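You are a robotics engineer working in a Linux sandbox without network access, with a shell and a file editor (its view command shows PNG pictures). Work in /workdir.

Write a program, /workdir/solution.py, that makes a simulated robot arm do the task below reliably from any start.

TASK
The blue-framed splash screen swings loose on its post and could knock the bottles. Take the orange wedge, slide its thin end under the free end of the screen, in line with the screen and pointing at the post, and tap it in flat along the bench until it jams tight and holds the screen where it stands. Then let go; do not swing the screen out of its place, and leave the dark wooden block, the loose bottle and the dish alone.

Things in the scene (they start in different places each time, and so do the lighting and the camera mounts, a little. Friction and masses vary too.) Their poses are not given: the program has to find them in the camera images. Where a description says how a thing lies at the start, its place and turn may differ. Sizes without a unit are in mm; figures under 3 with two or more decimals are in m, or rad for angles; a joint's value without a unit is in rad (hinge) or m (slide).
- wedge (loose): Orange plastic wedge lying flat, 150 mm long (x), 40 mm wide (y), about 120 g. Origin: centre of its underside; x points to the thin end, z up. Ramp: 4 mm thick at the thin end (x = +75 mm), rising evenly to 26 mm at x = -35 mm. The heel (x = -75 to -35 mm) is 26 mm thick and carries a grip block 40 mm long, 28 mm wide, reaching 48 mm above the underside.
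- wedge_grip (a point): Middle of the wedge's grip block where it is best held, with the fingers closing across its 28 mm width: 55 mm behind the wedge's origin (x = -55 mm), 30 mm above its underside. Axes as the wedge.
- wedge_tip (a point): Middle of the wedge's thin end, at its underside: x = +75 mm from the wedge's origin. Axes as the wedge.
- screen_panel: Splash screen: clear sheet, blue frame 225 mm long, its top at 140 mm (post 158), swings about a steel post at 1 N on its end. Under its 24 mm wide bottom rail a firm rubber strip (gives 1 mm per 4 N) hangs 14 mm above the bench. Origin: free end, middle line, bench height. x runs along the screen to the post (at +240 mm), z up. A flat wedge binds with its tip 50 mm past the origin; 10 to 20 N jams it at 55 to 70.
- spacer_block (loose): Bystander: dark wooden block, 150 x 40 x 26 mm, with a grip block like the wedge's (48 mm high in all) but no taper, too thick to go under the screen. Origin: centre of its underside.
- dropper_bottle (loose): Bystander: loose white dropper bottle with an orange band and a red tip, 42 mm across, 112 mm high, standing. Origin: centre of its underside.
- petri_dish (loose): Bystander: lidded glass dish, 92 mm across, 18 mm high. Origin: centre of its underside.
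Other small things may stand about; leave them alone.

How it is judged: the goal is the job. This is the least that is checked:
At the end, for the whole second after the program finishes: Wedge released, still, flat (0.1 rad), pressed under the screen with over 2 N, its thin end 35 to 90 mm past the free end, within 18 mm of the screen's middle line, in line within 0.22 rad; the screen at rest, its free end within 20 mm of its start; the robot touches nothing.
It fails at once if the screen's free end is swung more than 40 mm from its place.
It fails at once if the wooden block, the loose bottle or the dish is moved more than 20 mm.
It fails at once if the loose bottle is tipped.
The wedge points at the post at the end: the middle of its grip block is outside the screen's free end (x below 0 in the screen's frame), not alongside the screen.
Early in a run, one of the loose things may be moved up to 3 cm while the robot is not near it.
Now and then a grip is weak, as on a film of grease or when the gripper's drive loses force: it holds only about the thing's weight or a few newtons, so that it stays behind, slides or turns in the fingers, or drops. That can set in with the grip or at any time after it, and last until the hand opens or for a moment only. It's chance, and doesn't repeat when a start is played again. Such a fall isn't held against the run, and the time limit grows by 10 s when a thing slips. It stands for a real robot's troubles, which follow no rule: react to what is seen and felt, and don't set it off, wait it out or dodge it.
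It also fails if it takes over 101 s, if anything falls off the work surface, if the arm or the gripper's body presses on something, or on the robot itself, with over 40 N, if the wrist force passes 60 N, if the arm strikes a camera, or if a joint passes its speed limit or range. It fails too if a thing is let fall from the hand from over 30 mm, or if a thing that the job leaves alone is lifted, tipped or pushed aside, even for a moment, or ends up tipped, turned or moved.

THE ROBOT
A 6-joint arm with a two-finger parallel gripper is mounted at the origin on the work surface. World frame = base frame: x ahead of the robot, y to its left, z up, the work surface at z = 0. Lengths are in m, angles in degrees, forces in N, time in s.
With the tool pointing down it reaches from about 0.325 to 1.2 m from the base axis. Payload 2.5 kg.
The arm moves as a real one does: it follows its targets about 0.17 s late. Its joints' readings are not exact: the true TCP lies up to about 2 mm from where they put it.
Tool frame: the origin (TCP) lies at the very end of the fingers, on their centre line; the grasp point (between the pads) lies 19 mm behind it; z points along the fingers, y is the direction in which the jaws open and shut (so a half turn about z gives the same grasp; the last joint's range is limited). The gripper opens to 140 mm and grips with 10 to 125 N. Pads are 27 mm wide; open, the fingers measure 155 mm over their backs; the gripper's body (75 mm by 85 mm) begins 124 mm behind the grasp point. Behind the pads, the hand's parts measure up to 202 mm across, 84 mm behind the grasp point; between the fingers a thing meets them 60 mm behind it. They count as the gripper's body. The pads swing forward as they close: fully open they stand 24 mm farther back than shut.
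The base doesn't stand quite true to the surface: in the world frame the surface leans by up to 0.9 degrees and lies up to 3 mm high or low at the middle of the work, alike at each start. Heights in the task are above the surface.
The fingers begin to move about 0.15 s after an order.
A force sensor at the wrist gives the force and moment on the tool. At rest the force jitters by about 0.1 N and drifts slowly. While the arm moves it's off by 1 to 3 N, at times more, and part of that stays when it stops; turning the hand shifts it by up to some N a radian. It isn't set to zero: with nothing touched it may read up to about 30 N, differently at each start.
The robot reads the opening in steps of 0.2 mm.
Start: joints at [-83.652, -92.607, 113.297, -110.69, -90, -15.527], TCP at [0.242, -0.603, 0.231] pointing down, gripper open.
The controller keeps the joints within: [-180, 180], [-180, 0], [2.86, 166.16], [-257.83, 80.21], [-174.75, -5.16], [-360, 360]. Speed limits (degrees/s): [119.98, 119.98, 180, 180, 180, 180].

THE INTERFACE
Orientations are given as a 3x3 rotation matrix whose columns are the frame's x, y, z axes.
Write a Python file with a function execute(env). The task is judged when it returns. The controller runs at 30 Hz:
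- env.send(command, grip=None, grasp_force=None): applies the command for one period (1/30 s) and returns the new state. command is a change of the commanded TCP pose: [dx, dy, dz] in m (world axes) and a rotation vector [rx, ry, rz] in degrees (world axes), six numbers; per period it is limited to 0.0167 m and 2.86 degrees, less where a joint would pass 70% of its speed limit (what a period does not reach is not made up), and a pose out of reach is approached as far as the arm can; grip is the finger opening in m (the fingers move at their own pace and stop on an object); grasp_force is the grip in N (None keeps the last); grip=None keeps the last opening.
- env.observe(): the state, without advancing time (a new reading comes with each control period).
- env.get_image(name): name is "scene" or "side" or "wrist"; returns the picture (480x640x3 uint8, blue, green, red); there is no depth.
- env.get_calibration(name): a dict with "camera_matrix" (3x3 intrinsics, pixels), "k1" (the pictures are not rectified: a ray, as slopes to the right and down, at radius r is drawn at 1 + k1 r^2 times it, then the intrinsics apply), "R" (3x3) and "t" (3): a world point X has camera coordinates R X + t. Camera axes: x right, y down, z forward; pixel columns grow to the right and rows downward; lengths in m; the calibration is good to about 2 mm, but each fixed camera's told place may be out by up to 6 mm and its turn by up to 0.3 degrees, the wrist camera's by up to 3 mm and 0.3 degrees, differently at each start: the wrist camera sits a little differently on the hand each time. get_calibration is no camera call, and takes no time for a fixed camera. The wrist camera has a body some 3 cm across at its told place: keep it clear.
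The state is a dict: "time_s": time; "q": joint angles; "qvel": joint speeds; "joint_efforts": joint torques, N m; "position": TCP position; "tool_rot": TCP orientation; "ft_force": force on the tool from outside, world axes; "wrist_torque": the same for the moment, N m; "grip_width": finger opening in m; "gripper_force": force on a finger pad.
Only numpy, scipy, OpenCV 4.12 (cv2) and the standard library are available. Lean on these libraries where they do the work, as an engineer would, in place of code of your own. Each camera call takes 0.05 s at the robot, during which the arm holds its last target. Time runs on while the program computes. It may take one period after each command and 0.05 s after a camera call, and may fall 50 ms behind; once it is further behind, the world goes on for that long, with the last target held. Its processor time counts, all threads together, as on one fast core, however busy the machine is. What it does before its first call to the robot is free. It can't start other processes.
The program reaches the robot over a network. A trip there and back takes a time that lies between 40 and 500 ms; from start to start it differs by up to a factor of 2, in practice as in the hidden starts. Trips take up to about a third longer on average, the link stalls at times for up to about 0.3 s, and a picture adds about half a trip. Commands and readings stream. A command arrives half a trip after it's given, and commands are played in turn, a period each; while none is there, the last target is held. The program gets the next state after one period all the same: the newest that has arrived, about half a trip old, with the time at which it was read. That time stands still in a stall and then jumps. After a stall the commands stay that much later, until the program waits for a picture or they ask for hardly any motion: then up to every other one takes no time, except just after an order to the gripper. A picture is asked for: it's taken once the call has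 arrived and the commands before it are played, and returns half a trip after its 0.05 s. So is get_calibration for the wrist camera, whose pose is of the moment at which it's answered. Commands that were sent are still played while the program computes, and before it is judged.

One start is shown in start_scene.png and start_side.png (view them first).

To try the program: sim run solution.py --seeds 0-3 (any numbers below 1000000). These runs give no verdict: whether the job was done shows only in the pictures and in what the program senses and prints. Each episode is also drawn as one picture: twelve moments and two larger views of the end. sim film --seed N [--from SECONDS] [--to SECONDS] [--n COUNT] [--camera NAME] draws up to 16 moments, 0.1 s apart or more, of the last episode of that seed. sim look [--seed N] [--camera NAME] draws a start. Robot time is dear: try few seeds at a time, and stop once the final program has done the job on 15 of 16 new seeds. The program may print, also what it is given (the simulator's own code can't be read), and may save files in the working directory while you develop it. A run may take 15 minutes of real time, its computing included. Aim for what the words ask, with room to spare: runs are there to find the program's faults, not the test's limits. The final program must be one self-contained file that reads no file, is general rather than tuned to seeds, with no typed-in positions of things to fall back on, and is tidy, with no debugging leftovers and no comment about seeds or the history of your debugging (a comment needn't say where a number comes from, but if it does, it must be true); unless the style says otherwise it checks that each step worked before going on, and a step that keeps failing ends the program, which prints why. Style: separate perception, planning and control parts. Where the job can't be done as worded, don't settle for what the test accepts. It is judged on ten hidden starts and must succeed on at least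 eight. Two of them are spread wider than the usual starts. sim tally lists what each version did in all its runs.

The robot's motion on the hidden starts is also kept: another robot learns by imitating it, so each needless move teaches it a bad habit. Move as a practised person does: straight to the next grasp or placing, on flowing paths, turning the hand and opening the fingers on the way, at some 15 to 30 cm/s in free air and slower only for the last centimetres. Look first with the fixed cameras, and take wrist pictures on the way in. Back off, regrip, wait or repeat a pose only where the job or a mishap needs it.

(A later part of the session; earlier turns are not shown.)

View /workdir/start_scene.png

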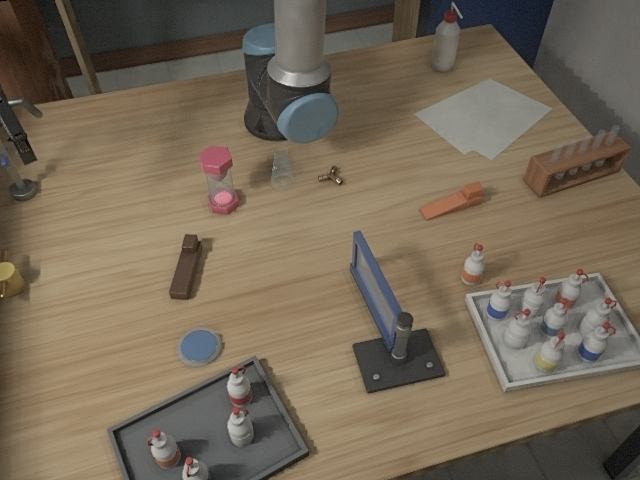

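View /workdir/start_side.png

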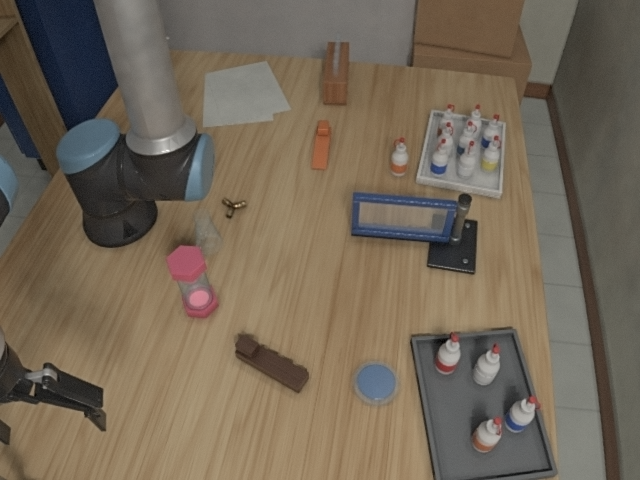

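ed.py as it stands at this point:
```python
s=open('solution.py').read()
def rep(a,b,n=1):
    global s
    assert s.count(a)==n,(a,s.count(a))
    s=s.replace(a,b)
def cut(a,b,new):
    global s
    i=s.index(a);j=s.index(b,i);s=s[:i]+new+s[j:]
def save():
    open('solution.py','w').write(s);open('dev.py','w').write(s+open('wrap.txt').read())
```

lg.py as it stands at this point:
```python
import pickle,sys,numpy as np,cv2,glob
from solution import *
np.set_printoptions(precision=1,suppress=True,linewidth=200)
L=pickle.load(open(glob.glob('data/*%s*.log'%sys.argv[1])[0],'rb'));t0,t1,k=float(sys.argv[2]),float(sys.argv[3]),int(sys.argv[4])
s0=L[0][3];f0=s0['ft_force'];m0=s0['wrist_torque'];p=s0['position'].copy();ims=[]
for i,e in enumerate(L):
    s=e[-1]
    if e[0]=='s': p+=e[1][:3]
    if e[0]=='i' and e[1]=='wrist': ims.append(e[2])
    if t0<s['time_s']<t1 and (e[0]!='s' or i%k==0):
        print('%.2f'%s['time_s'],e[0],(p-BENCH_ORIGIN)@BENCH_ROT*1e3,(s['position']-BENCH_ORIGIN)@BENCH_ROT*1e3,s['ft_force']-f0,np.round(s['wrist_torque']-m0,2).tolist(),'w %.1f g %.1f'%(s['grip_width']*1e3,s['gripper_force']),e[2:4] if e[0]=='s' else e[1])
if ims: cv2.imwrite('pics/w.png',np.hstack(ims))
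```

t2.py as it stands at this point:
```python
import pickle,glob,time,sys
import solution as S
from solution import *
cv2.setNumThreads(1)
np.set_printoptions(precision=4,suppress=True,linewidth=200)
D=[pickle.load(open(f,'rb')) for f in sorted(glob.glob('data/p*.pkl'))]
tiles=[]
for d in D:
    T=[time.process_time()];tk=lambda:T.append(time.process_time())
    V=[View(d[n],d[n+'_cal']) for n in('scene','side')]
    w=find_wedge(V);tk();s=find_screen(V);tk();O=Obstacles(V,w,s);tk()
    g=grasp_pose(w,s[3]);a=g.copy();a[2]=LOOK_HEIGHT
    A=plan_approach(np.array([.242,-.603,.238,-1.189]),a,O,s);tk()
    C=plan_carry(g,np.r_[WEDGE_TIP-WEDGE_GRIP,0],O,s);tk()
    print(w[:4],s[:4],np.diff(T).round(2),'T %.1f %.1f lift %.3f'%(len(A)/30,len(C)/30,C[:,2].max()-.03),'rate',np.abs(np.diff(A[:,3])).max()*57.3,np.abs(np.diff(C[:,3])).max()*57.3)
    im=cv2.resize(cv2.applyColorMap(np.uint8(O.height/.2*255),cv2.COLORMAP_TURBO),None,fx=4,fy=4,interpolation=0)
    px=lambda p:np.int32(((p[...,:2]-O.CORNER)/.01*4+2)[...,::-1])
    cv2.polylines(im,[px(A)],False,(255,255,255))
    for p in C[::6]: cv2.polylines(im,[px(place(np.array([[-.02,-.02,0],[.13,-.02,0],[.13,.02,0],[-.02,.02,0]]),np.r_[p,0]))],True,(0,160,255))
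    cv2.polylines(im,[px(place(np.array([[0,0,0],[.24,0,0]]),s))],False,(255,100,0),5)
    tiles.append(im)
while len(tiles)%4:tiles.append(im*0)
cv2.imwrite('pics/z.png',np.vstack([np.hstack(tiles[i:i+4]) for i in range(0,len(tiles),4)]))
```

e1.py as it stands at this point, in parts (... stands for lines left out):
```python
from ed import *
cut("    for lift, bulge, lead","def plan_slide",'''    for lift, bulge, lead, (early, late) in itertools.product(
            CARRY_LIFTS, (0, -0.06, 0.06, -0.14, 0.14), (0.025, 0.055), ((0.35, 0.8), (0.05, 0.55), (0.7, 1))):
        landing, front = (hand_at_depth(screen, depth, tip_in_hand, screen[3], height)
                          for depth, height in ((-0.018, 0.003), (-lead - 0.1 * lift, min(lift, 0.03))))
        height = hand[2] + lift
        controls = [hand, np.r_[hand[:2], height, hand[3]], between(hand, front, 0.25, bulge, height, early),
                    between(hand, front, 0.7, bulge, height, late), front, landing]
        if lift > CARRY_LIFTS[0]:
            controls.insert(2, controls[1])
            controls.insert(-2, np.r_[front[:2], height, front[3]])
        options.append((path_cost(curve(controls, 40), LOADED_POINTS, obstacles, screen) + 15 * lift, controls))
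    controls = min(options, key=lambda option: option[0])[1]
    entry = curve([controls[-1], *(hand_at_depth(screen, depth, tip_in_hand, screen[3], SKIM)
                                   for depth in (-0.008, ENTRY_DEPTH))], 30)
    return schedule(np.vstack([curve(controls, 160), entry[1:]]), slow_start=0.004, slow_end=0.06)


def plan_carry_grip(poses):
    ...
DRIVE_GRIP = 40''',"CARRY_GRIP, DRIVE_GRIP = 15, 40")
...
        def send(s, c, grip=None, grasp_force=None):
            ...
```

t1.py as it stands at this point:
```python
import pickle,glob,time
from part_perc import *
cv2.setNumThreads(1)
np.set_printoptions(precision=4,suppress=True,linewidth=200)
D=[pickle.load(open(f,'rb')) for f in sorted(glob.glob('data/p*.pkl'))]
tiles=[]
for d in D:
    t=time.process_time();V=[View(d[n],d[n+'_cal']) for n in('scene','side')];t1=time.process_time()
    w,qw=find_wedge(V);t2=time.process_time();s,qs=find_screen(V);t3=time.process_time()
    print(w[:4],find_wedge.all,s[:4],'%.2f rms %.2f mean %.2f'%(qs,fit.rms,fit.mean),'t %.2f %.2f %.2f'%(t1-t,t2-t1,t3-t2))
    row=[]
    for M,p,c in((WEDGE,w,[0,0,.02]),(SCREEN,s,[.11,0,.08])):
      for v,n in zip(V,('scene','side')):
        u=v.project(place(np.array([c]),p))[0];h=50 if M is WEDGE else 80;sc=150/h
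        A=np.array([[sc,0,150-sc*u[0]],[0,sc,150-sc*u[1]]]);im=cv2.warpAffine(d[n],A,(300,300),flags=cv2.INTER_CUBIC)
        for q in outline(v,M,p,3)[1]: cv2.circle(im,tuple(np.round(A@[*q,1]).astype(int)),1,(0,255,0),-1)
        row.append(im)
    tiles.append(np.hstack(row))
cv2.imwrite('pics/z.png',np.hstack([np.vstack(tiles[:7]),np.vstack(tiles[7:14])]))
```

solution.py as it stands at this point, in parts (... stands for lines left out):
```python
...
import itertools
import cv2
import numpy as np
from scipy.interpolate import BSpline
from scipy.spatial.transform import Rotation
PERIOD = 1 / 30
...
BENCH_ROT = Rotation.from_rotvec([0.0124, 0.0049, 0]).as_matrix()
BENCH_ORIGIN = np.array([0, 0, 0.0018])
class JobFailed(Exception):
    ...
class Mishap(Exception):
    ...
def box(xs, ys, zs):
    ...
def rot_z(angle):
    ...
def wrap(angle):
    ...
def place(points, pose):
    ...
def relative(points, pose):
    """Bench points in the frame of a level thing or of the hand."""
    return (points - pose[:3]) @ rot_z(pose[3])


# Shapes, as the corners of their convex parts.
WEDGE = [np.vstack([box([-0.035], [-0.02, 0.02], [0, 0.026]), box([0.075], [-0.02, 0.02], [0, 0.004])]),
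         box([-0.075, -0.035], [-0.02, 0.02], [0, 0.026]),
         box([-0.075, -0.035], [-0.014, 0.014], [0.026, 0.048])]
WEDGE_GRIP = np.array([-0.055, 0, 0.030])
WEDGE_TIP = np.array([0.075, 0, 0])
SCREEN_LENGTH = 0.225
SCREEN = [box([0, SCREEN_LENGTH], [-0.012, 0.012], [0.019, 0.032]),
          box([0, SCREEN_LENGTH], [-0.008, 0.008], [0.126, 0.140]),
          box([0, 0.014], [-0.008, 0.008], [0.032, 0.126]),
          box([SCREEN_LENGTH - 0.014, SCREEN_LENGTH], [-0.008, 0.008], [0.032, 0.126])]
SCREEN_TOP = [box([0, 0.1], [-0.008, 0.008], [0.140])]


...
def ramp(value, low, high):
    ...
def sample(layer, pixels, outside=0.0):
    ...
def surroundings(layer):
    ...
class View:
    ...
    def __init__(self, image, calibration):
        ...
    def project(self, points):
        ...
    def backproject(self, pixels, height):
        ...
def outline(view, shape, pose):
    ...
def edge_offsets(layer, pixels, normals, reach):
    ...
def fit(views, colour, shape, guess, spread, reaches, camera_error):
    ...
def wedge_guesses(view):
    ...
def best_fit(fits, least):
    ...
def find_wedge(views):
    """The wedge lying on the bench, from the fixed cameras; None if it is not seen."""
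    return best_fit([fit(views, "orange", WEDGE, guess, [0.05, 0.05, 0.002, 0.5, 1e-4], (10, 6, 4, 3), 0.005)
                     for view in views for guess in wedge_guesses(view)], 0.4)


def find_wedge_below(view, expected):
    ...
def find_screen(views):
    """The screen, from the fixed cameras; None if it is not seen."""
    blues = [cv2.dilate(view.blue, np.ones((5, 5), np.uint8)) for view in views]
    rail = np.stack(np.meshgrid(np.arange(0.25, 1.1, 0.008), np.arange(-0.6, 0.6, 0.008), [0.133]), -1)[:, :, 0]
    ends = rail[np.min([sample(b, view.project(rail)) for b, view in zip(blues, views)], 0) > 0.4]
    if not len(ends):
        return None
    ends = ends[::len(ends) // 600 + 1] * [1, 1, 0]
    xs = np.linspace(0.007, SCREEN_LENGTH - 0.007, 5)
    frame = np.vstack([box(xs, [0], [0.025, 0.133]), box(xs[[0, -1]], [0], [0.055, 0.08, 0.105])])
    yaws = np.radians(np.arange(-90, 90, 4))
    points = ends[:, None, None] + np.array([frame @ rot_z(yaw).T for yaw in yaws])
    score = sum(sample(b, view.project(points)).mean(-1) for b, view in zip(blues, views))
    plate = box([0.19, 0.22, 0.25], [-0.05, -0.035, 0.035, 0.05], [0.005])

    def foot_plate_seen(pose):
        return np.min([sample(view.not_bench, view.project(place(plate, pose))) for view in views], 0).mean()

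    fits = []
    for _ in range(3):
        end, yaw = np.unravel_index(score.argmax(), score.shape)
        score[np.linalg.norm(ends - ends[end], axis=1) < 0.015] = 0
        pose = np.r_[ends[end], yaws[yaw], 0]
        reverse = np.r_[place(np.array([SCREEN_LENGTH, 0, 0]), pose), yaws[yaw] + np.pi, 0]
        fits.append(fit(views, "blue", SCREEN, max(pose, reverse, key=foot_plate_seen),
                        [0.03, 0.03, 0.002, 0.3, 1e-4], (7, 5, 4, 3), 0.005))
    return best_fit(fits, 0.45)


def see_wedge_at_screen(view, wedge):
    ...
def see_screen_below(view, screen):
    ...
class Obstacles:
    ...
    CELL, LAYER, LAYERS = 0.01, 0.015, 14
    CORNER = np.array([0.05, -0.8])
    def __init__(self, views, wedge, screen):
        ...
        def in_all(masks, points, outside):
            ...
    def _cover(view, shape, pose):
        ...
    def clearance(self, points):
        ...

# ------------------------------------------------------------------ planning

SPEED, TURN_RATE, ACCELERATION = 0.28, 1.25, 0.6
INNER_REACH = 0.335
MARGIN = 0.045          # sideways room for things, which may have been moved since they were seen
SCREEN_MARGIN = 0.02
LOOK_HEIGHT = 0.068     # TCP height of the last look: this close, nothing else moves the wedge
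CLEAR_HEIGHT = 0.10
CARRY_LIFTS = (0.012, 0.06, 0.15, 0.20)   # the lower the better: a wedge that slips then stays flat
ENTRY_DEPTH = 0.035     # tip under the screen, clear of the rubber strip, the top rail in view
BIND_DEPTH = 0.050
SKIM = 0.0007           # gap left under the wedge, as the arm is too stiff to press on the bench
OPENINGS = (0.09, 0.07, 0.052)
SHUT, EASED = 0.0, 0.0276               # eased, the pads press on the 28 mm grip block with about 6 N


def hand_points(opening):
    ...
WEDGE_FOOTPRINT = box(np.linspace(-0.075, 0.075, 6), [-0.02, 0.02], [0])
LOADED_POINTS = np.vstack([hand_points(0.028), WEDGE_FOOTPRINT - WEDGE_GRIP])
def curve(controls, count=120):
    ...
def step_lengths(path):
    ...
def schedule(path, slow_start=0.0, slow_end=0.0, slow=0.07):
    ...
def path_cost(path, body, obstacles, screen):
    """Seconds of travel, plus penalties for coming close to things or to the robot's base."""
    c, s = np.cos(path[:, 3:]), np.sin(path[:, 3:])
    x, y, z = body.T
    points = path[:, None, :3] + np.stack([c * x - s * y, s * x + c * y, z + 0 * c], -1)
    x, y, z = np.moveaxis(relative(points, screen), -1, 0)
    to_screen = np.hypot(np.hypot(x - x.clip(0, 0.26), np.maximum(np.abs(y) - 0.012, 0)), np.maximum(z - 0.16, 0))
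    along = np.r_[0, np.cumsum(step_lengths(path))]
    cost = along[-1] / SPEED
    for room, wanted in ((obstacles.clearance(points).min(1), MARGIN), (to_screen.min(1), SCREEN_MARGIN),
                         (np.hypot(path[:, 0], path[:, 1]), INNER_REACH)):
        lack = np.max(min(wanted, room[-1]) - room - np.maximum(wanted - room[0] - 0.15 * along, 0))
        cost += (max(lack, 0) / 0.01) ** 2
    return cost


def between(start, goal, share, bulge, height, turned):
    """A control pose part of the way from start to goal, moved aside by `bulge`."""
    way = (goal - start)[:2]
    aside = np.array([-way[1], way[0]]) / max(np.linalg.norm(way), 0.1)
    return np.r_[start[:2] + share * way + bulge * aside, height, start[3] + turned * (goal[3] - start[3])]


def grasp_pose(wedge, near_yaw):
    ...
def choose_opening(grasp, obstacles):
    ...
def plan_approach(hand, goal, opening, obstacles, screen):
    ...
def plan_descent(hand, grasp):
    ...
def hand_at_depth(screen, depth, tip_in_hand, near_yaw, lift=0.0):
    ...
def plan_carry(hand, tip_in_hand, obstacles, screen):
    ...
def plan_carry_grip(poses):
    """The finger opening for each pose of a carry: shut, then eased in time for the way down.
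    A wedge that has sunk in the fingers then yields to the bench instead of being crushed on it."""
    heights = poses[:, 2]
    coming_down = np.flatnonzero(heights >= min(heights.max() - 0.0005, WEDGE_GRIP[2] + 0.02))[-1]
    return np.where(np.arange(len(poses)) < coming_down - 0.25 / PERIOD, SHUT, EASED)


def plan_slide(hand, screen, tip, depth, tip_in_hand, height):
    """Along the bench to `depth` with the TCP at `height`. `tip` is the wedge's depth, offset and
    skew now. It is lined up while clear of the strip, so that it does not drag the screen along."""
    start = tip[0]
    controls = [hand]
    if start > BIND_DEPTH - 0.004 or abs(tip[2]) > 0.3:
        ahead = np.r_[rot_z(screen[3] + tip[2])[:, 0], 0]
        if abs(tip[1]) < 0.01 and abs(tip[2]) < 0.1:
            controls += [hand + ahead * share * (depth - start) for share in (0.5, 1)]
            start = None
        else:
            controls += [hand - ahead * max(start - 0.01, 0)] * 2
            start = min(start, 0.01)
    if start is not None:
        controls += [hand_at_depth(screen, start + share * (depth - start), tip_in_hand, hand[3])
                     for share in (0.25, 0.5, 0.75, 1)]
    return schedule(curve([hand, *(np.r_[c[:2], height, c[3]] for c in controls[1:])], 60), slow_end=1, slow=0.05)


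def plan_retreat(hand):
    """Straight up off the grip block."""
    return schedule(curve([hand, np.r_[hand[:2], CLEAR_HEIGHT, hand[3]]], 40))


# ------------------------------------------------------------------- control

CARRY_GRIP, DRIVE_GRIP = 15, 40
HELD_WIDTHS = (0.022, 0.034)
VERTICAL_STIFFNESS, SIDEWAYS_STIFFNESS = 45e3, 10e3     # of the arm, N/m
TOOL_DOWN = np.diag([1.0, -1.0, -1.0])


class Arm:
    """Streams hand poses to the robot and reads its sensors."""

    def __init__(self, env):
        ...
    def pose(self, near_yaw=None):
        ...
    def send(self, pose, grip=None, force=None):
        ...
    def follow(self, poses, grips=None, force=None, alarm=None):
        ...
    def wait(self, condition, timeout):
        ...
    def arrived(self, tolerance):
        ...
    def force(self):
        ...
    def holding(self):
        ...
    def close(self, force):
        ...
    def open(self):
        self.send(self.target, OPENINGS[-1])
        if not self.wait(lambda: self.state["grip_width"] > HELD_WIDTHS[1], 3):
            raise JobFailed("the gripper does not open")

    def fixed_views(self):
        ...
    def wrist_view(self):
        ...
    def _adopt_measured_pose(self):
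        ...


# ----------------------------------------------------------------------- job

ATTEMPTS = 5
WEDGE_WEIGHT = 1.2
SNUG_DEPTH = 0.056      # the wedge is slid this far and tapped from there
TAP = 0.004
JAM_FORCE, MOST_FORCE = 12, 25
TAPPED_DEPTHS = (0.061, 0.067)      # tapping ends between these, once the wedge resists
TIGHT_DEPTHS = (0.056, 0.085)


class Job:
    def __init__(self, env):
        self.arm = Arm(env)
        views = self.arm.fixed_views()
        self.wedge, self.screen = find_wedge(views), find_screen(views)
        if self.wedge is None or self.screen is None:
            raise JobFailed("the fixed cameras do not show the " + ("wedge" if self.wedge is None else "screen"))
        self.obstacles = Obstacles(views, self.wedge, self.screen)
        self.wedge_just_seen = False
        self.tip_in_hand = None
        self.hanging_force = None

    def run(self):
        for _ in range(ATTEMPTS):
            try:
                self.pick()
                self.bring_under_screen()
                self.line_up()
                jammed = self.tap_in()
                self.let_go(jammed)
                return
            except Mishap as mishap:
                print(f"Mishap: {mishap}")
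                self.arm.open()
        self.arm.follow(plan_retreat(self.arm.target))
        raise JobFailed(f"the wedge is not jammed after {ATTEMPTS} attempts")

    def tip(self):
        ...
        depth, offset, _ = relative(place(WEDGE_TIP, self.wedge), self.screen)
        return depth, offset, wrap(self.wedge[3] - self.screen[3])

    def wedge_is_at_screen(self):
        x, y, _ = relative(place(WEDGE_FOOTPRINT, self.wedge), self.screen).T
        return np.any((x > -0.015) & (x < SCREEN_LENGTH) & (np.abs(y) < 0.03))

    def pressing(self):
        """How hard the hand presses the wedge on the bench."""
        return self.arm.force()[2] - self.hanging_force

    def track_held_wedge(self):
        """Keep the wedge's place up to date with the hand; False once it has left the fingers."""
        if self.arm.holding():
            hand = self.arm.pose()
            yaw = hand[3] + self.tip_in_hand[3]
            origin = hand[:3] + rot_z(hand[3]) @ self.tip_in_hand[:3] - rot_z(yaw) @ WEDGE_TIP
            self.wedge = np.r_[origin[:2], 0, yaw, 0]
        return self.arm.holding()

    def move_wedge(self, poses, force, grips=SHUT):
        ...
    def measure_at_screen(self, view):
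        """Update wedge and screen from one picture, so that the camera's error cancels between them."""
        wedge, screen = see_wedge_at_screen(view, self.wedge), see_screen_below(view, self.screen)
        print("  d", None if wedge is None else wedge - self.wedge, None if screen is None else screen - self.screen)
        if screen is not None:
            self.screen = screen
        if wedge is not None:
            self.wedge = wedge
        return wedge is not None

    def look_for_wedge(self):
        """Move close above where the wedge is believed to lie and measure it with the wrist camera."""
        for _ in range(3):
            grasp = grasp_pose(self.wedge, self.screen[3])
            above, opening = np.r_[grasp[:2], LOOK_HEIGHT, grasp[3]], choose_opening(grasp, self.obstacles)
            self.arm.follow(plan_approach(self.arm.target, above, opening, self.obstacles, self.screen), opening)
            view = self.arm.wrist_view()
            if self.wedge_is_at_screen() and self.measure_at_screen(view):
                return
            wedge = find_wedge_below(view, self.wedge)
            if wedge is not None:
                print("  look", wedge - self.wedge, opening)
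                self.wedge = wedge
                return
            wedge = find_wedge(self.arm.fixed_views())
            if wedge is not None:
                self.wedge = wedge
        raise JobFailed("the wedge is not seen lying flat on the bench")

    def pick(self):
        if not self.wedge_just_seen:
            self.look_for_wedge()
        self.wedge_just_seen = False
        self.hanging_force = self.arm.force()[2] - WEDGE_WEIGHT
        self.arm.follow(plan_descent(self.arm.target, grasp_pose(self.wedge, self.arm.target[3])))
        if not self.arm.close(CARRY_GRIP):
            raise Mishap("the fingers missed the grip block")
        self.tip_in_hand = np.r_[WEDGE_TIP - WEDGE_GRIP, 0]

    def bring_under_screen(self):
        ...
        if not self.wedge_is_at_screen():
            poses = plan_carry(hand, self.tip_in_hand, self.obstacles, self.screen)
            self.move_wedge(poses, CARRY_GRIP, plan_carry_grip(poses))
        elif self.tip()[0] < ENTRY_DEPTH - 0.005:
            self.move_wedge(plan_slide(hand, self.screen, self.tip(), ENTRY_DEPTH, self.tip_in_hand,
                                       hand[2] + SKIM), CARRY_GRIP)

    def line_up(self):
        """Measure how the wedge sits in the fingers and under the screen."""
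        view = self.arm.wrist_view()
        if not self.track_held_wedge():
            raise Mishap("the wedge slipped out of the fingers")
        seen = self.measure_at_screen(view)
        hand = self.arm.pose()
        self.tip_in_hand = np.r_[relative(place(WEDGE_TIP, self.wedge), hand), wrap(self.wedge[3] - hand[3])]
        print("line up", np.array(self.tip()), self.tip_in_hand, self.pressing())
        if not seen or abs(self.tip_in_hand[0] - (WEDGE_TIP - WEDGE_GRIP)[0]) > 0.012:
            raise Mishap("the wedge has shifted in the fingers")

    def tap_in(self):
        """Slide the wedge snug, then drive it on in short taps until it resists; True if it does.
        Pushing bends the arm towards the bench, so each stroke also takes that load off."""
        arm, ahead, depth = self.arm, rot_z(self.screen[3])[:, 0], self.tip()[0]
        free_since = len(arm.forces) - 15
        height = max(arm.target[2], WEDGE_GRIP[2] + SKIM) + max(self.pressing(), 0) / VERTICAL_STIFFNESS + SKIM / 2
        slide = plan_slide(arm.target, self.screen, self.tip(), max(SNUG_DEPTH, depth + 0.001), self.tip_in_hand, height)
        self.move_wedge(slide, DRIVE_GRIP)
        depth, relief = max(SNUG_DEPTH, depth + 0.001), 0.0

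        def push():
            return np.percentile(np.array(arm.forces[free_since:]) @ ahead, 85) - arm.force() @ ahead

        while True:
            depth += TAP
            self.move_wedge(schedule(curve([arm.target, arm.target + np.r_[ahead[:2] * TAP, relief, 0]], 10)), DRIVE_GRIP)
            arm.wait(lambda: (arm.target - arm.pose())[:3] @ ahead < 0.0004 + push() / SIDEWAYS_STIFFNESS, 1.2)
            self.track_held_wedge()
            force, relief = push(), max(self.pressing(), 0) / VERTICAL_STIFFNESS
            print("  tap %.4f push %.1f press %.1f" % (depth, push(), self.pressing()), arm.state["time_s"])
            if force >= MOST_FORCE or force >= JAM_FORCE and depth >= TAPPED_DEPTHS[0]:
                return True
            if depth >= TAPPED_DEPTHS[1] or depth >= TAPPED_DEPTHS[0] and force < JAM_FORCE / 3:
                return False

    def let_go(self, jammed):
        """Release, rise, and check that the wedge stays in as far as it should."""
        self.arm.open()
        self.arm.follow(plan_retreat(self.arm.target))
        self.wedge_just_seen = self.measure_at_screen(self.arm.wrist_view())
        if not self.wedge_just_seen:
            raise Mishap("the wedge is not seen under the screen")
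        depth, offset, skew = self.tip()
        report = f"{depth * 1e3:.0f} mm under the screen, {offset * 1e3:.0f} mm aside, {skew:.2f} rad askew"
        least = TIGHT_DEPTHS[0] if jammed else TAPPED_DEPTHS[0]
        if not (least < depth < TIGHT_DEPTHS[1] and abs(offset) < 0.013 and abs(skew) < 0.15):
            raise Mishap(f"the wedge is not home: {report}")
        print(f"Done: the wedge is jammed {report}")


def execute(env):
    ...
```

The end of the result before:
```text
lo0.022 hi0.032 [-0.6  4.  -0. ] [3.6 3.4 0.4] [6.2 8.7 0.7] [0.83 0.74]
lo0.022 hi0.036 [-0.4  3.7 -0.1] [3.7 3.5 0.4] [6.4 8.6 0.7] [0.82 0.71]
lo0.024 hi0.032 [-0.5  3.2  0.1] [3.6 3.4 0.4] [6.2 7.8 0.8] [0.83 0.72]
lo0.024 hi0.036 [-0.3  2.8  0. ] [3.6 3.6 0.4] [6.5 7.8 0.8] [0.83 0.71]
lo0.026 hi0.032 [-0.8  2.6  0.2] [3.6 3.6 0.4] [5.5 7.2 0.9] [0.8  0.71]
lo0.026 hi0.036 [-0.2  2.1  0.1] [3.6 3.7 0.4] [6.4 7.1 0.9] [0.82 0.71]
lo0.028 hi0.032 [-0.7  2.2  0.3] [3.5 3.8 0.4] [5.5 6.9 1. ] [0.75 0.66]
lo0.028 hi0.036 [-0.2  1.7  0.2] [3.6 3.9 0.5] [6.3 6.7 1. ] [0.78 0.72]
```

```bash
cd /workdir; cat > e1.py <<'E'
from ed import *
rep("[0.019, 0.032]","[0.024, 0.034]");rep("[0.126, 0.140]","[0.128, 0.140]");rep("[0.032, 0.126]","[0.034, 0.128]",2)
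rep("box(xs, [0], [0.025, 0.133])","box(xs, [0], [0.029, 0.133])")
rep("# TCP height of the last look: this close, nothing else moves the wedge","# TCP height of the last look: low, as things may be moved until the hand is near")
rep("45e3, 10e3     # of the arm, N/m","25e3, 10e3     # of the arm with the wedge in hand, N/m")
rep("> 1, 1.6)","> 1, 2.2)")
rep('''self.state["grip_width"] > HELD_WIDTHS[1], 3)''','''self.state["grip_width"] > OPENINGS[-1] - 0.01, 3)''')
cut("def plan_slide","def plan_retreat",'''def plan_slide(hand, screen, tip, depth, tip_in_hand, height):
    """Along the bench to `depth` with the TCP at `height`. `tip` is the wedge's depth, offset and
    skew now. It is lined up only while clear of the strip, so that it does not drag the screen."""
    start, offset, skew = tip
    ahead = np.r_[rot_z(screen[3] + skew)[:, 0], 0]
    binding = start > BIND_DEPTH - 0.004
    if binding and abs(offset) < 0.01 and abs(skew) < 0.1:
        controls = [hand + ahead * share * (depth - start) for share in (0.5, 1)]
    else:
        back = max(start - 0.01, 0) if binding or abs(skew) > 0.3 else 0
        controls = [hand - ahead * back] * (2 if back else 0)
        controls += [hand_at_depth(screen, along, tip_in_hand, hand[3])
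                     for along in np.linspace(start - back, depth, 5)[1:]]
    return schedule(curve([hand, *(np.r_[c[:2], height, c[3]] for c in controls)], 60), slow_end=np.inf, slow=0.05)


''')
rep('''        print("  d", None if wedge is None else wedge - self.wedge, None if screen is None else screen - self.screen)
''','')
rep('''        print("line up", np.array(self.tip()), self.tip_in_hand, self.pressing())
''','')
cut("    def look_for_wedge","    def pick",'''    def look_for_wedge(self):
        """Move close above where the wedge is believed to lie and measure it with the wrist camera."""
        for _ in range(4):
            grasp = grasp_pose(self.wedge, 0.7 * self.screen[3] + 0.3 * self.arm.target[3])
            above, opening = np.r_[grasp[:2], LOOK_HEIGHT, grasp[3]], choose_opening(grasp, self.obstacles)
            self.arm.follow(plan_approach(self.arm.target, above, opening, self.obstacles, self.screen), opening)
            view = self.arm.wrist_view()
            if self.wedge_is_at_screen() and self.measure_at_screen(view):
                return
            wedge = find_wedge_below(view, self.wedge)
            if wedge is None:
                wedge = find_wedge(self.arm.fixed_views())
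            if wedge is None:
                self.arm.follow(plan_rise(self.arm.target, SURVEY_HEIGHT))
                wedge = find_wedge_below(self.arm.wrist_view(), self.wedge)
            if wedge is not None:
                self.wedge = wedge
                change = grasp_pose(wedge, grasp[3]) - grasp
                if np.hypot(*change[:2]) < 0.05 and abs(change[3]) < 0.6:
                    return
        raise JobFailed("the wedge is not seen lying flat on the bench")

''')
cut("def plan_retreat","# ------------------------------------------------------------------- control",'''def plan_rise(hand, height):
    return schedule(curve([hand, np.r_[hand[:2], height, hand[3]]], 40))


''')
rep("plan_retreat(self.arm.target)","plan_rise(self.arm.target, CLEAR_HEIGHT)",2)
rep("CLEAR_HEIGHT = 0.10\n","CLEAR_HEIGHT = 0.10\nSURVEY_HEIGHT = 0.28    # for finding a wedge that was lost\n")
cut("    def tap_in","    def let_go",'''    def tap_in(self):
        """Slide the wedge snug, then drive it on in short taps until it resists; True if it does.
        Pushing bends the arm towards the bench, so each stroke also takes that load off."""
        arm, ahead = self.arm, rot_z(self.screen[3])[:, 0]
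        free_since = len(arm.forces) - 15

        def push():
            return np.percentile(np.array(arm.forces[free_since:]) @ ahead, 85) - arm.force() @ ahead

        def stroke_felt():
            return (arm.target - arm.pose())[:3] @ ahead < 0.0004 + push() / SIDEWAYS_STIFFNESS

        depth = max(SNUG_DEPTH, self.tip()[0] + 0.001)
        height = max(arm.target[2] + self.relief(), WEDGE_GRIP[2] + SKIM) + SQUEEZE_SINK
        self.move_wedge(plan_slide(arm.target, self.screen, self.tip(), depth, self.tip_in_hand, height), DRIVE_GRIP)
        relief = 0.0
        while True:
            depth += TAP
            self.move_wedge(plan_tap(arm.target, ahead, TAP, relief), DRIVE_GRIP)
            arm.wait(stroke_felt, 1.6)
            self.track_held_wedge()
            force, relief = push(), self.relief()
            if force >= MOST_FORCE or force >= JAM_FORCE and depth >= TAPPED_DEPTHS[0]:
                return True
            if depth >= TAPPED_DEPTHS[1] or depth >= TAPPED_DEPTHS[0] and force < JAM_FORCE / 3:
                return False

''')
rep("def plan_rise",'''def plan_tap(hand, ahead, length, rise):
    return schedule(curve([hand, hand + np.r_[ahead[:2] * length, rise, 0]], 10))


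def plan_rise''')
cut("    def pressing","    def track_held",'''    def relief(self):
        """How far the hand has to rise to stop pressing the wedge on the bench."""
        return max(self.arm.force()[2] - self.hanging_force, 0) / VERTICAL_STIFFNESS

''')
rep("TAP = 0.004\n","TAP = 0.004\nSQUEEZE_SINK = 0.00035  # the pads swing forward by about this as the grip tightens\n")
rep('''        self.wedge_just_seen = False
        self.tip_in_hand = None''','''        self.screen_start = self.screen[:2]
        self.wedge_just_seen = False
        self.tip_in_hand = None''')
rep('''        print(f"Done:''','''        if np.linalg.norm(self.screen[:2] - self.screen_start) > 0.02:
            raise JobFailed("the wedge is in, but the screen is no longer where it stood")
        print(f"Done:''')
rep('''    def line_up(self):
        """Measure''','''    def check_seating(self):
        """Measure''');rep("self.line_up()","self.check_seating()")
save()
E
python3 e1.py; cat > t3.py <<'E'
import pickle,glob
from solution import *
np.set_printoptions(precision=3,suppress=True,linewidth=200)
D=[pickle.load(open(f,'rb')) for f in sorted(glob.glob('data/p*.pkl'))]
rng=np.random.default_rng(0);res=[]
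def pts(path,body):
    return np.array([place(body,np.r_[p,0]) for p in path])
for d in D:
    V=[View(d[n],d[n+'_cal']) for n in('scene','side')]
    F=sorted([(fit(V,"orange",WEDGE,g,[.05,.05,.002,.5,1e-4],(10,6,4,3),.005)) for v in V for g in wedge_guesses(v)],key=lambda f:-f[1])
    w0=F[0][0];s0=find_screen(V);O=Obstacles(V,w0,s0)
    print('match %.2f flipped %.2f other %.2f'%(F[0][1],max(f[1] for f in F if abs(wrap(f[0][3]-w0[3]))>1),max([f[1] for f in F if np.linalg.norm(f[0][:2]-w0[:2])>.1]+[0])),choose_opening(grasp_pose(w0,0),O))
    for k in range(25):
        w=w0+np.r_[rng.uniform(-.09,.09,2),0,rng.uniform(0,6.3),0];s=s0+np.r_[rng.uniform(-.04,.02),rng.uniform(-.04,.04),0,rng.uniform(-.2,.2),0]
        g=grasp_pose(w,.7*s[3]-.36)
        if O.clearance(place(LOADED_POINTS,np.r_[g,0])).min()<.03 or np.hypot(*g[:2])<.34 or np.abs(relative(place(WEDGE_FOOTPRINT,w),s)[:,1]).min()<.09: continue
        op=choose_opening(g,O);A=plan_approach(np.array([.242,-.603,.238,-1.189]),np.r_[g[:2],LOOK_HEIGHT,g[3]],op,O,s)
        C=plan_carry(g,np.r_[WEDGE_TIP-WEDGE_GRIP,0],O,s)
        row=[C[:,2].max()-.03,len(C)/30,len(A)/30]
        for P,b in((C,LOADED_POINTS),(A,hand_points(op))):
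            p=pts(P,b);x,y,z=np.moveaxis(relative(p,s),-1,0)
            ts=np.hypot(np.hypot(x-x.clip(0,.26),np.maximum(abs(y)-.012,0)),np.maximum(z-.16,0));ts[z<.004]=1
            az=np.unwrap(np.arctan2(P[:,1],P[:,0])-np.arcsin(.164/np.hypot(P[:,0],P[:,1])))
            row+=[O.clearance(p).min(),ts.min(),np.hypot(P[:,0],P[:,1]).min(),np.abs(np.diff(az-P[:,3])).max()*57.3*30]
        res.append(row)
R=np.array(res);print(len(R),'lift T_c T_a | carry obst screen rmin q6rate | approach ...');print(np.percentile(R,[0,2,10,50,90,98,100],axis=0));print((R[:,0]>.02).mean())
E
OMP_NUM_THREADS=1 python3 t3.py
```

```text
match 0.93 flipped 0.51 other 0.21 0.09
match 0.89 flipped 0.60 other 0.45 0.09
match 0.92 flipped 0.69 other 0.38 0.09
match 0.94 flipped 0.55 other 0.36 0.09
match 0.99 flipped 0.59 other 0.24 0.09
match 0.99 flipped 0.58 other 0.26 0.09
match 0.96 flipped 0.53 other 0.00 0.09
match 0.90 flipped 0.55 other 0.26 0.09
match 1.00 flipped 0.46 other 0.00 0.09
match 0.90 flipped 0.54 other 0.18 0.09
match 0.95 flipped 0.63 other 0.25 0.09
match 0.99 flipped 0.67 other 0.47 0.09
match 0.90 flipped 0.47 other 0.26 0.052
match 0.91 flipped 0.68 other 0.00 0.09
241 lift T_c T_a | carry obst screen rmin q6rate | approach ...
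[[  0.012   2.067   1.6     0.01    0.001   0.332   6.613   0.03    0.019   0.307   9.2  ]
 [  0.012   2.133   1.667   0.01    0.01    0.341  14.357   0.036   0.021   0.346  15.489]
 [  0.012   2.467   1.933   0.03    0.018   0.369  31.855   0.05    0.048   0.374  23.915]
 [  0.012   3.167   3.1     0.052   0.021   0.446  67.379   0.07    0.256   0.482  54.953]
 [  0.012   4.      4.333   0.092   0.023   0.539  89.759   0.13    0.439   0.628  75.523]
 [  0.06    4.18    4.573   0.117   0.025   0.555  97.251   0.171   0.552   0.65   82.739]
 [  0.2     4.533   4.867   0.14    0.027   0.567 103.614   0.19    0.589   0.65   83.631]]
0.04149377593360996
```

```bash
cd /workdir; cat > e1.py <<'E'
from ed import *
cut("    for room, wanted in (","def between",'''    for room, wanted, scale in ((obstacles.clearance(points).min(1), MARGIN, 0.01),
                                (to_screen.min(1), SCREEN_MARGIN, 0.003),
                                (np.hypot(path[:, 0], path[:, 1]), INNER_REACH, 0.006)):
        # No more room is asked for than the goal has, nor at first than the start has.
        excused = np.maximum(wanted - room[0] - 0.15 * along, 0)
        cost += (max(np.max(min(wanted, room[-1]) - room - excused), 0) / scale) ** 2
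    return cost


''')
rep("(0.025, 0.055)","(0.025, 0.05, 0.08)")
rep("wedge_guesses(view)], 0.4)","wedge_guesses(view)], 0.5)")
save()
E
python3 e1.py; OMP_NUM_THREADS=1 python3 t3.py | tail -9; sim run dev.py --seeds 11-14 | grep -v drawn
```

```text
241 lift T_c T_a | carry obst screen rmin q6rate | approach ...
[[  0.012   2.067   1.6     0.      0.015   0.328   6.613   0.03    0.019   0.307   9.2  ]
 [  0.012   2.187   1.667   0.01    0.018   0.337  13.621   0.036   0.022   0.346  15.489]
 [  0.012   2.467   1.933   0.03    0.02    0.365  31.855   0.05    0.048   0.374  23.915]
 [  0.012   3.167   3.1     0.052   0.021   0.444  66.99    0.072   0.256   0.482  54.953]
 [  0.012   4.      4.333   0.092   0.023   0.539  89.695   0.13    0.439   0.628  75.523]
 [  0.078   4.247   4.573   0.117   0.025   0.555  99.207   0.171   0.552   0.65   82.739]
 [  0.2     4.867   4.867   0.14    0.027   0.567 105.091   0.19    0.589   0.65   83.631]]
0.058091286307053944
seed 11: ran (18.82 s, 0.11 s of it while the program computed)
  peaks (forces smoothed over 0.04 s; joint_speed as a share of its limit): {'wrist_N': 16.76, 'joint_speed': 0.43}
  printed:
    r220905_17259
    Done: the wedge is jammed 65 mm under the screen, -0 mm aside, -0.00 rad askew
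seed 12: ran (21.04 s, 0.08 s of it while the program computed)
  peaks (forces smoothed over 0.04 s; joint_speed as a share of its limit): {'wrist_N': 25.19, 'joint_speed': 0.24}
  printed:
    r220905_17261
    Mishap: the wedge is not home: 59 mm under the screen, -0 mm aside, -0.01 rad askew
    Done: the wedge is jammed 63 mm under the screen, -1 mm aside, -0.02 rad askew
seed 13: ran (21.16 s, 0.12 s of it while the program computed)
  peaks (forces smoothed over 0.04 s; joint_speed as a share of its limit): {'wrist_N': 22.8, 'joint_speed': 0.45}
  printed:
    r220905_17262
    Done: the wedge is jammed 66 mm under the screen, 0 mm aside, -0.00 rad askew
seed 14: ran (16.53 s, 0.14 s of it while the program computed)
  peaks (forces smoothed over 0.04 s; joint_speed as a share of its limit): {'wrist_N': 16.89, 'joint_speed': 0.34}
  printed:
    r220906_17265
    Done: the wedge is jammed 62 mm under the screen, 1 mm aside, 0.00 rad askew
4 run
```

```bash
cd /workdir; python3 lg.py 17261 6.3 16 4; python3 - <<'E'
s=open('t3.py').read()
s=s.replace("        res.append(row)","""        res.append(row)
        if row[3]<.021:
            p=pts(C,LOADED_POINTS);c=O.clearance(p);i,j=np.unravel_index(c.argmin(),c.shape);print('   low',np.array(row[:5]),'start %.3f end %.3f'%(c[0].min(),c[-1].min()),i,len(C),p[i,j],LOADED_POINTS[j],g)""")
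open('t3.py','w').write(s)
E
OMP_NUM_THREADS=1 python3 t3.py | grep low
```

```text
6.40 s [ 437.5 -196.7   42. ] [ 389.7 -310.2   33.2] [-0.2 -1.3 -2. ] [-0.22, 0.07, -0.25] w 27.3 g 15.3 (None, None)
6.55 s [ 441.3 -159.7   42. ] [ 397.4 -297.8   37.8] [-1.7 -0.9 -2. ] [-0.24, 0.05, -0.25] w 27.3 g 15.3 (None, None)
6.67 s [ 439.6 -122.4   42. ] [ 408.4 -277.8   40.3] [-0.4 -1.4 -0.9] [-0.23, 0.02, -0.25] w 27.3 g 15.3 (None, None)
6.83 s [432.7 -85.8  42. ] [ 424.4 -241.6   41.6] [ 0.  -0.4 -1.4] [-0.14, -0.08, -0.25] w 27.3 g 15.3 (0.0276, 15)
6.97 s [421.4 -50.2  42. ] [ 434.8 -206.7   41.9] [ 2.2  2.  -1.1] [0.02, -0.13, -0.27] w 27.3 g 15.3 (None, None)
7.03 s [408.7 -16.8  41.5] [ 437.7 -191.5   41.9] [ 1.  -0.5 -1.6] [-0.12, -0.11, -0.27] w 27.3 g 15.3 (None, None)
7.22 s [401.2   8.7  39.9] [ 440.3 -137.2   42. ] [-0.4 -0.4 -1.3] [-0.07, -0.11, -0.27] w 27.3 g 15.3 (None, None)
7.35 s [404.5  23.1  36.4] [ 436.  -102.9   42. ] [ 1.5 -0.4 -1. ] [0.02, -0.07, -0.29] w 27.3 g 15.3 (None, None)
7.49 s [413.9  24.8  33.4] [426.6 -66.1  42. ] [ 1.3  0.2 -0.8] [-0.07, -0.08, -0.28] w 27.5 g 9.6 (None, None)
7.59 s [423.   23.4  31.9] [417.8 -40.4  41.8] [ 0.7 -0.3  0.7] [-0.01, -0.01, -0.28] w 27.7 g 6.9 (None, None)
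7.68 s [432.2  22.   31.3] [410.2 -18.9  41.3] [-0.1  0.1 -1.6] [0.05, 0.07, -0.29] w 27.7 g 6.9 (None, None)
7.90 s [441.4  20.5  31. ] [404.3  16.   37.5] [-0.5  1.  -1.7] [0.14, 0.11, -0.29] w 27.7 g 6.9 (None, None)
8.02 s [450.6  19.   30.8] [409.7  22.4  34.9] [ 0.   0.1 -2.1] [0.04, 0.01, -0.29] w 27.7 g 6.9 (None, None)
8.16 s [459.8  17.6  30.7] [418.6  23.6  32.6] [-0.5  0.1 -2.1] [-0.04, -0.02, -0.28] w 27.7 g 6.9 (None, None)
8.28 s [466.3  16.5  30.7] [427.1  22.7  31.7] [ 0.4 -0.9 -1.5] [-0.06, -0.02, -0.28] w 27.7 g 6.9 (None, None)
8.43 s [467.4  16.4  30.7] [436.8  21.2  31.1] [ 0.1 -0.4 -1.1] [-0.08, -0.03, -0.28] w 27.7 g 6.9 (None, None)
8.56 s [467.4  16.4  30.7] [446.1  19.8  30.8] [-0.5 -0.1 -1.3] [-0.08, -0.03, -0.28] w 27.7 g 6.9 (None, None)
9.31 i [467.4  16.4  30.7] [467.2  16.4  30.6] [ 0.3 -0.1 -1.3] [-0.07, -0.03, -0.28] w 27.7 g 6.9 wrist
9.34 s [467.5  16.3  30.7] [467.2  16.5  30.6] [ 0.2 -0.2 -1.3] [-0.08, -0.02, -0.28] w 27.7 g 6.9 (0.0, 40)
9.48 s [471.3  14.1  30.9] [467.2  16.4  30.6] [ 0.2 -0.2 -1.3] [-0.08, -0.03, -0.28] w 27.7 g 6.9 (None, None)
9.62 s [477.6  11.8  31. ] [467.2  16.5  30.6] [ 0.3 -0.2 -1.3] [-0.08, -0.03, -0.29] w 27.7 g 6.9 (None, None)
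9.73 s [484.1  10.7  31. ] [467.3  16.4  30.6] [ 0.1 -0.2 -1.2] [-0.07, -0.02, -0.28] w 27.7 g 6.9 (None, None)
9.88 s [490.7   9.7  31. ] [467.8  16.1  30.5] [-0.4 -0.2 -1.2] [-0.03, 0.03, -0.28] w 25.9 g 40.5 (None, None)
10.03 s [494.3   9.1  31. ] [471.6  14.1  30.7] [-0.  -0.4 -1.1] [-0.09, 0.02, -0.28] w 25.9 g 40.5 (None, None)
10.15 s [495.9   8.8  31. ] [477.   12.3  30.9] [-0.3 -0.  -1.3] [-0.1, -0.0, -0.29] w 25.9 g 40.5 (None, None)
10.27 s [498.4   8.4  31. ] [482.6  11.1  30.9] [ 0.3 -0.2 -1.5] [-0.09, -0.02, -0.28] w 25.9 g 40.5 (None, None)
10.34 s [498.4   8.4  31. ] [486.2  10.5  30.9] [-0.7 -0.  -2.6] [-0.01, 0.46, -0.28] w 25.9 g 40.5 (None, None)
10.54 s [498.4   8.4  31. ] [492.4   9.5  30.5] [-4.5  0.4 -2. ] [0.17, 1.61, -0.27] w 25.9 g 40.5 (None, None)
10.68 s [498.4   8.4  31. ] [494.8   9.2  30.4] [-7.   0.6  0.5] [0.34, 2.45, -0.25] w 25.9 g 40.7 (None, None)
10.81 s [498.4   8.4  31. ] [496.7   8.9  30.4] [-9.2  0.9  3.4] [0.51, 3.26, -0.24] w 25.9 g 41.0 (None, None)
10.88 s [498.4   8.4  31. ] [497.    8.8  30.4] [-9.9  1.   3.9] [0.54, 3.43, -0.24] w 25.9 g 41.0 (None, None)
11.07 s [500.9   8.   31.2] [497.2   8.8  30.4] [-11.    1.3   5.2] [0.57, 3.79, -0.25] w 25.9 g 41.1 (None, None)
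11.21 s [502.3   7.8  31.3] [497.3   8.8  30.4] [-11.3   1.1   5.5] [0.58, 3.89, -0.25] w 25.9 g 41.2 (None, None)
11.35 s [502.3   7.8  31.3] [497.2   8.8  30.4] [-11.3   1.2   5.6] [0.58, 3.91, -0.25] w 25.9 g 41.2 (None, None)
11.47 s [502.3   7.8  31.3] [497.8   8.7  30.6] [-3.4 -0.2 -0.5] [0.04, 1.0, -0.36] w 25.9 g 40.4 (None, None)
11.62 s [502.3   7.8  31.3] [500.5   8.2  30.9] [-3.   0.5  1.1] [0.22, 1.02, -0.35] w 25.9 g 40.2 (None, None)
11.76 s [502.3   7.8  31.3] [501.7   8.   31. ] [-3.1  0.7  0.7] [0.21, 1.01, -0.34] w 25.9 g 39.9 (None, None)
11.87 s [502.3   7.8  31.3] [501.9   8.   31. ] [-3.2  0.6  1. ] [0.22, 1.09, -0.35] w 25.9 g 39.9 (None, None)
11.99 s [502.3   7.8  31.3] [501.9   8.   31. ] [-3.   0.5  1.1] [0.21, 1.03, -0.35] w 25.9 g 39.9 (None, None)
12.13 s [502.3   7.8  31.3] [501.9   8.   31. ] [-3.2  0.5  1.1] [0.2, 1.07, -0.35] w 25.9 g 39.9 (None, None)
12.27 s [502.3   7.8  31.3] [501.9   8.   31. ] [-3.2  0.5  1.1] [0.21, 1.08, -0.36] w 25.9 g 39.9 (None, None)
12.42 s [502.3   7.8  32. ] [502.3   7.8  31.2] [ 0.1 -0.1  0. ] [-0.08, -0.06, -0.29] w 51.8 g 0.0 (None, None)
12.54 s [502.3   7.8  39.8] [502.4   7.8  31.2] [ 0.1 -0.2  0.1] [-0.09, -0.06, -0.29] w 52.0 g 0.0 (None, None)
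12.68 s [502.3   7.8  58.5] [502.4   7.9  31.2] [ 0.1 -0.2  0.1] [-0.09, -0.06, -0.29] w 52.0 g 0.0 (None, None)
12.82 s [502.3   7.8  82. ] [502.3   7.8  31.2] [-0.  -0.1 -0.1] [-0.08, -0.06, -0.28] w 52.0 g 0.0 (None, None)
12.88 s [502.3   7.8  96.1] [502.3   7.9  31.5] [ 0.2  0.  -0. ] [-0.08, -0.06, -0.29] w 52.0 g 0.0 (None, None)
13.08 s [502.3   7.8  99.9] [502.1   7.9  40.7] [ 0.2 -0.5 -0.3] [-0.08, -0.05, -0.29] w 52.0 g 0.0 (None, None)
13.21 s [502.3   7.8 100. ] [502.5   7.8  55.4] [ 0.4 -0.6 -0. ] [-0.09, -0.08, -0.29] w 52.0 g 0.0 (None, None)
13.33 s [502.3   7.8 100. ] [502.5   7.8  71.5] [ 1.   0.5 -0.5] [-0.08, -0.06, -0.28] w 52.0 g 0.0 (None, None)
13.93 i [502.3   7.8 100. ] [502.4   7.8  99.9] [ 0.2 -0.1  0.2] [-0.09, -0.05, -0.29] w 52.0 g 0.0 wrist
14.03 s [501.9   7.9  99.6] [502.3   7.8  99.9] [ 0.2 -0.2  0.1] [-0.08, -0.05, -0.29] w 52.0 g 0.0 (None, None)
14.17 s [497.8   8.9  92.9] [502.4   7.8 100. ] [ 0.2 -0.2  0. ] [-0.08, -0.05, -0.29] w 52.0 g 0.0 (None, None)
14.31 s [495.2   9.5  74.7] [502.4   7.8 100. ] [ 0.2 -0.2  0.1] [-0.08, -0.05, -0.29] w 52.0 g 0.0 (None, None)
14.43 s [495.1   9.6  52.5] [502.3   7.8  99.9] [ 0.2 -0.2  0.1] [-0.09, -0.07, -0.28] w 52.0 g 0.0 (None, None)
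14.55 s [495.1   9.6  39.6] [501.5   8.   98.9] [ 0.7 -0.3  0.1] [-0.09, -0.1, -0.28] w 52.0 g 0.0 (None, None)
14.65 s [495.1   9.6  31.5] [499.3   8.5  94.4] [-0.1  0.7  0.8] [-0.08, -0.05, -0.29] w 52.0 g 0.0 (None, None)
14.76 s [495.1   9.6  30. ] [497.    9.1  83.3] [-0.  -0.1  0.7] [-0.07, -0.03, -0.29] w 52.0 g 0.0 (0.0, 15)
14.96 s [495.1   9.6  30. ] [495.4   9.5  54.4] [-0.3 -1.  -1.2] [-0.07, -0.05, -0.28] w 52.0 g 0.0 (None, None)
15.08 s [495.1   9.6  30. ] [495.2   9.6  41.7] [-0.1 -0.3 -0.6] [-0.07, -0.04, -0.29] w 52.0 g 0.0 (None, None)
15.23 s [495.1   9.6  30. ] [495.    9.6  32.9] [ 0.1 -0.1 -0.6] [-0.08, -0.06, -0.28] w 52.0 g 0.0 (None, None)
15.36 s [495.1   9.6  30. ] [495.    9.6  30.6] [ 0.3 -0.3 -0.4] [-0.08, -0.06, -0.28] w 44.2 g 0.0 (None, None)
15.48 s [495.1   9.6  30. ] [495.1   9.6  30.2] [-7.5  1.6 13.7] [0.63, 2.72, -0.15] w 27.3 g 16.0 (None, None)
15.62 s [495.1   9.6  30. ] [495.2   9.5  30.3] [-9.2  1.9 17. ] [0.74, 3.26, -0.15] w 27.3 g 16.3 (None, None)
   low [0.06  2.867 2.167 0.014 0.02 ] start 0.122 end 0.072 45 86 [ 0.345 -0.194  0.054] [-0.02  0.02 -0.03] [ 0.401 -0.428  0.03   0.696]
   low [0.012 2.233 1.667 0.    0.02 ] start 0.098 end 0.060 22 67 [ 0.301 -0.238  0.182] [-0.04  0.04  0.14] [ 0.331 -0.41   0.03  -0.172]
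   low [0.012 2.9   2.7   0.01  0.021] start 0.136 end 0.066 38 87 [ 0.331 -0.232  0.182] [-0.04  0.04  0.14] [ 0.426 -0.496  0.03   1.428]
   low [0.06  3.033 4.067 0.01  0.02 ] start 0.074 end 0.072 56 91 [0.312 0.069 0.025] [-0.02  0.02 -0.03] [0.386 0.321 0.03  0.167]
   low [0.06  3.833 4.5   0.014 0.019] start 0.050 end 0.070 83 115 [0.314 0.055 0.014] [-0.02  0.02 -0.03] [0.568 0.28  0.03  2.425]
   low [0.012 3.367 4.5   0.02  0.02 ] start 0.090 end 0.080 61 101 [0.317 0.084 0.011] [-0.02 -0.02 -0.03] [0.539 0.33  0.03  2.27 ]
   low [0.012 3.733 4.233 0.    0.02 ] start 0.126 end 0.054 74 112 [0.292 0.084 0.01 ] [-0.02 -0.02 -0.03] [ 0.516  0.331  0.03  -2.512]
   low [0.012 3.733 3.967 0.01  0.019] start 0.142 end 0.062 79 112 [0.304 0.095 0.008] [-0.02 -0.02 -0.03] [ 0.451  0.283  0.03  -2.857]
   low [0.012 3.167 4.5   0.014 0.02 ] start 0.054 end 0.072 64 95 [0.308 0.094 0.007] [-0.02 -0.02 -0.03] [ 0.502  0.433  0.03  -1.925]
   low [0.012 4.233 4.467 0.    0.02 ] start 0.078 end 0.062 89 127 [0.305 0.08  0.01 ] [-0.02 -0.02 -0.03] [ 0.543  0.398  0.03  -3.338]
   low [0.012 2.8   4.267 0.01  0.02 ] start 0.102 end 0.072 47 84 [0.313 0.079 0.011] [-0.02 -0.02 -0.03] [ 0.471  0.369  0.03  -1.267]
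   low [0.012 3.367 4.4   0.01  0.015] start 0.070 end 0.060 54 101 [0.315 0.079 0.012] [-0.02  0.02 -0.03] [0.441 0.274 0.03  2.595]
   low [0.012 3.9   4.333 0.01  0.018] start 0.076 end 0.060 74 117 [0.312 0.084 0.012] [-0.02 -0.02 -0.03] [ 0.503  0.377  0.03  -2.736]
   low [0.012 2.133 3.833 0.02  0.02 ] start 0.108 end 0.070 30 64 [0.317 0.084 0.01 ] [-0.02 -0.02 -0.03] [0.352 0.245 0.03  0.878]
```

```bash
cd /workdir; cat > e1.py <<'E'
from ed import *
rep('''            controls.insert(2, controls[1])
            controls.insert(-2, np.r_[front[:2], height, front[3]])
''','''            over_front = np.r_[front[:2], height, front[3]]
            controls = [*controls[:2], *controls[1:4], over_front, over_front, *controls[4:]]
''')
rep('''    for room, wanted, scale in ((obstacles.clearance(points).min(1), MARGIN, 0.01),
''','''    to_things = obstacles.clearance(points).min(1)
    for room, wanted, scale in ((to_things, MARGIN, 0.012), (to_things, MARGIN / 2, 0.003),
''')
rep("(0.012, 0.06, 0.15, 0.20)","(0.012, 0.07, 0.15, 0.20)")
rep("curve(controls, 40), LOADED","curve(controls, 60), LOADED")
save()
E
python3 e1.py; OMP_NUM_THREADS=1 python3 t3.py | grep -v match;  OMP_NUM_THREADS=1 python3 t2.py | cut -c66-125
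```

```text
   low [0.07  3.3   2.167 0.02  0.012] start 0.122 end 0.072 53 99 [ 0.345 -0.181  0.069] [-0.02  0.02 -0.03] [ 0.401 -0.428  0.03   0.696]
   low [0.012 2.333 1.667 0.01  0.014] start 0.098 end 0.060 37 70 [ 0.329 -0.232  0.179] [-0.04 -0.04  0.14] [ 0.331 -0.41   0.03  -0.172]
   low [0.07  3.8   2.7   0.014 0.02 ] start 0.136 end 0.066 79 114 [ 0.321 -0.165  0.191] [-0.04 -0.04  0.14] [ 0.426 -0.496  0.03   1.428]
   low [0.012 2.333 4.067 0.02  0.009] start 0.074 end 0.072 37 70 [0.317 0.083 0.01 ] [-0.02  0.02 -0.03] [0.386 0.321 0.03  0.167]
   low [0.07  4.167 4.5   0.014 0.019] start 0.050 end 0.070 92 125 [0.314 0.055 0.015] [-0.02  0.02 -0.03] [0.568 0.28  0.03  2.425]
   low [0.012 3.367 4.5   0.02  0.02 ] start 0.090 end 0.080 61 101 [0.317 0.084 0.011] [-0.02 -0.02 -0.03] [0.539 0.33  0.03  2.27 ]
   low [0.012 3.867 4.233 0.01  0.012] start 0.126 end 0.054 80 116 [0.307 0.079 0.011] [-0.02 -0.02 -0.03] [ 0.516  0.331  0.03  -2.512]
   low [0.012 3.933 3.967 0.01  0.02 ] start 0.142 end 0.062 85 118 [0.305 0.095 0.009] [-0.02 -0.02 -0.03] [ 0.451  0.283  0.03  -2.857]
   low [0.012 3.167 4.5   0.014 0.02 ] start 0.054 end 0.072 64 95 [0.308 0.094 0.007] [-0.02 -0.02 -0.03] [ 0.502  0.433  0.03  -1.925]
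   low [0.012 4.533 4.467 0.01  0.013] start 0.078 end 0.062 99 136 [0.309 0.084 0.011] [-0.02 -0.02 -0.03] [ 0.543  0.398  0.03  -3.338]
   low [0.012 2.8   4.267 0.02  0.01 ] start 0.102 end 0.072 46 84 [0.325 0.073 0.011] [-0.02 -0.02 -0.03] [ 0.471  0.369  0.03  -1.267]
   low [0.012 3.367 4.4   0.01  0.015] start 0.070 end 0.060 54 101 [0.315 0.079 0.012] [-0.02  0.02 -0.03] [0.441 0.274 0.03  2.595]
   low [0.012 3.9   4.333 0.01  0.018] start 0.076 end 0.060 74 117 [0.312 0.084 0.012] [-0.02 -0.02 -0.03] [ 0.503  0.377  0.03  -2.736]
   low [0.012 2.133 3.833 0.02  0.02 ] start 0.108 end 0.070 30 64 [0.317 0.084 0.01 ] [-0.02 -0.02 -0.03] [0.352 0.245 0.03  0.878]
241 lift T_c T_a | carry obst screen rmin q6rate | approach ...
[[  0.012   2.067   1.6     0.01    0.009   0.332   6.613   0.03    0.019   0.307   9.2  ]
 [  0.012   2.213   1.667   0.01    0.014   0.34   14.357   0.036   0.022   0.346  15.489]
 [  0.012   2.467   1.933   0.03    0.02    0.363  31.855   0.05    0.048   0.374  23.915]
 [  0.012   3.167   3.1     0.052   0.021   0.444  66.99    0.072   0.256   0.482  54.953]
 [  0.012   4.033   4.333   0.092   0.023   0.539  89.095   0.13    0.439   0.628  75.523]
 [  0.07    4.347   4.573   0.117   0.025   0.555  97.903   0.171   0.552   0.65   82.739]
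 [  0.07    4.933   4.867   0.14    0.027   0.567 103.614   0.19    0.589   0.65   83.631]]
0.05394190871369295
Traceback (most recent call last):
  File "/workdir/t2.py", line 13, in <module>
    A=plan_approach(np.array([.242,-.603,.238,-1.189]),a,O,s);tk()
TypeError: plan_approach() missing 1 required positional argument: 'screen'
```

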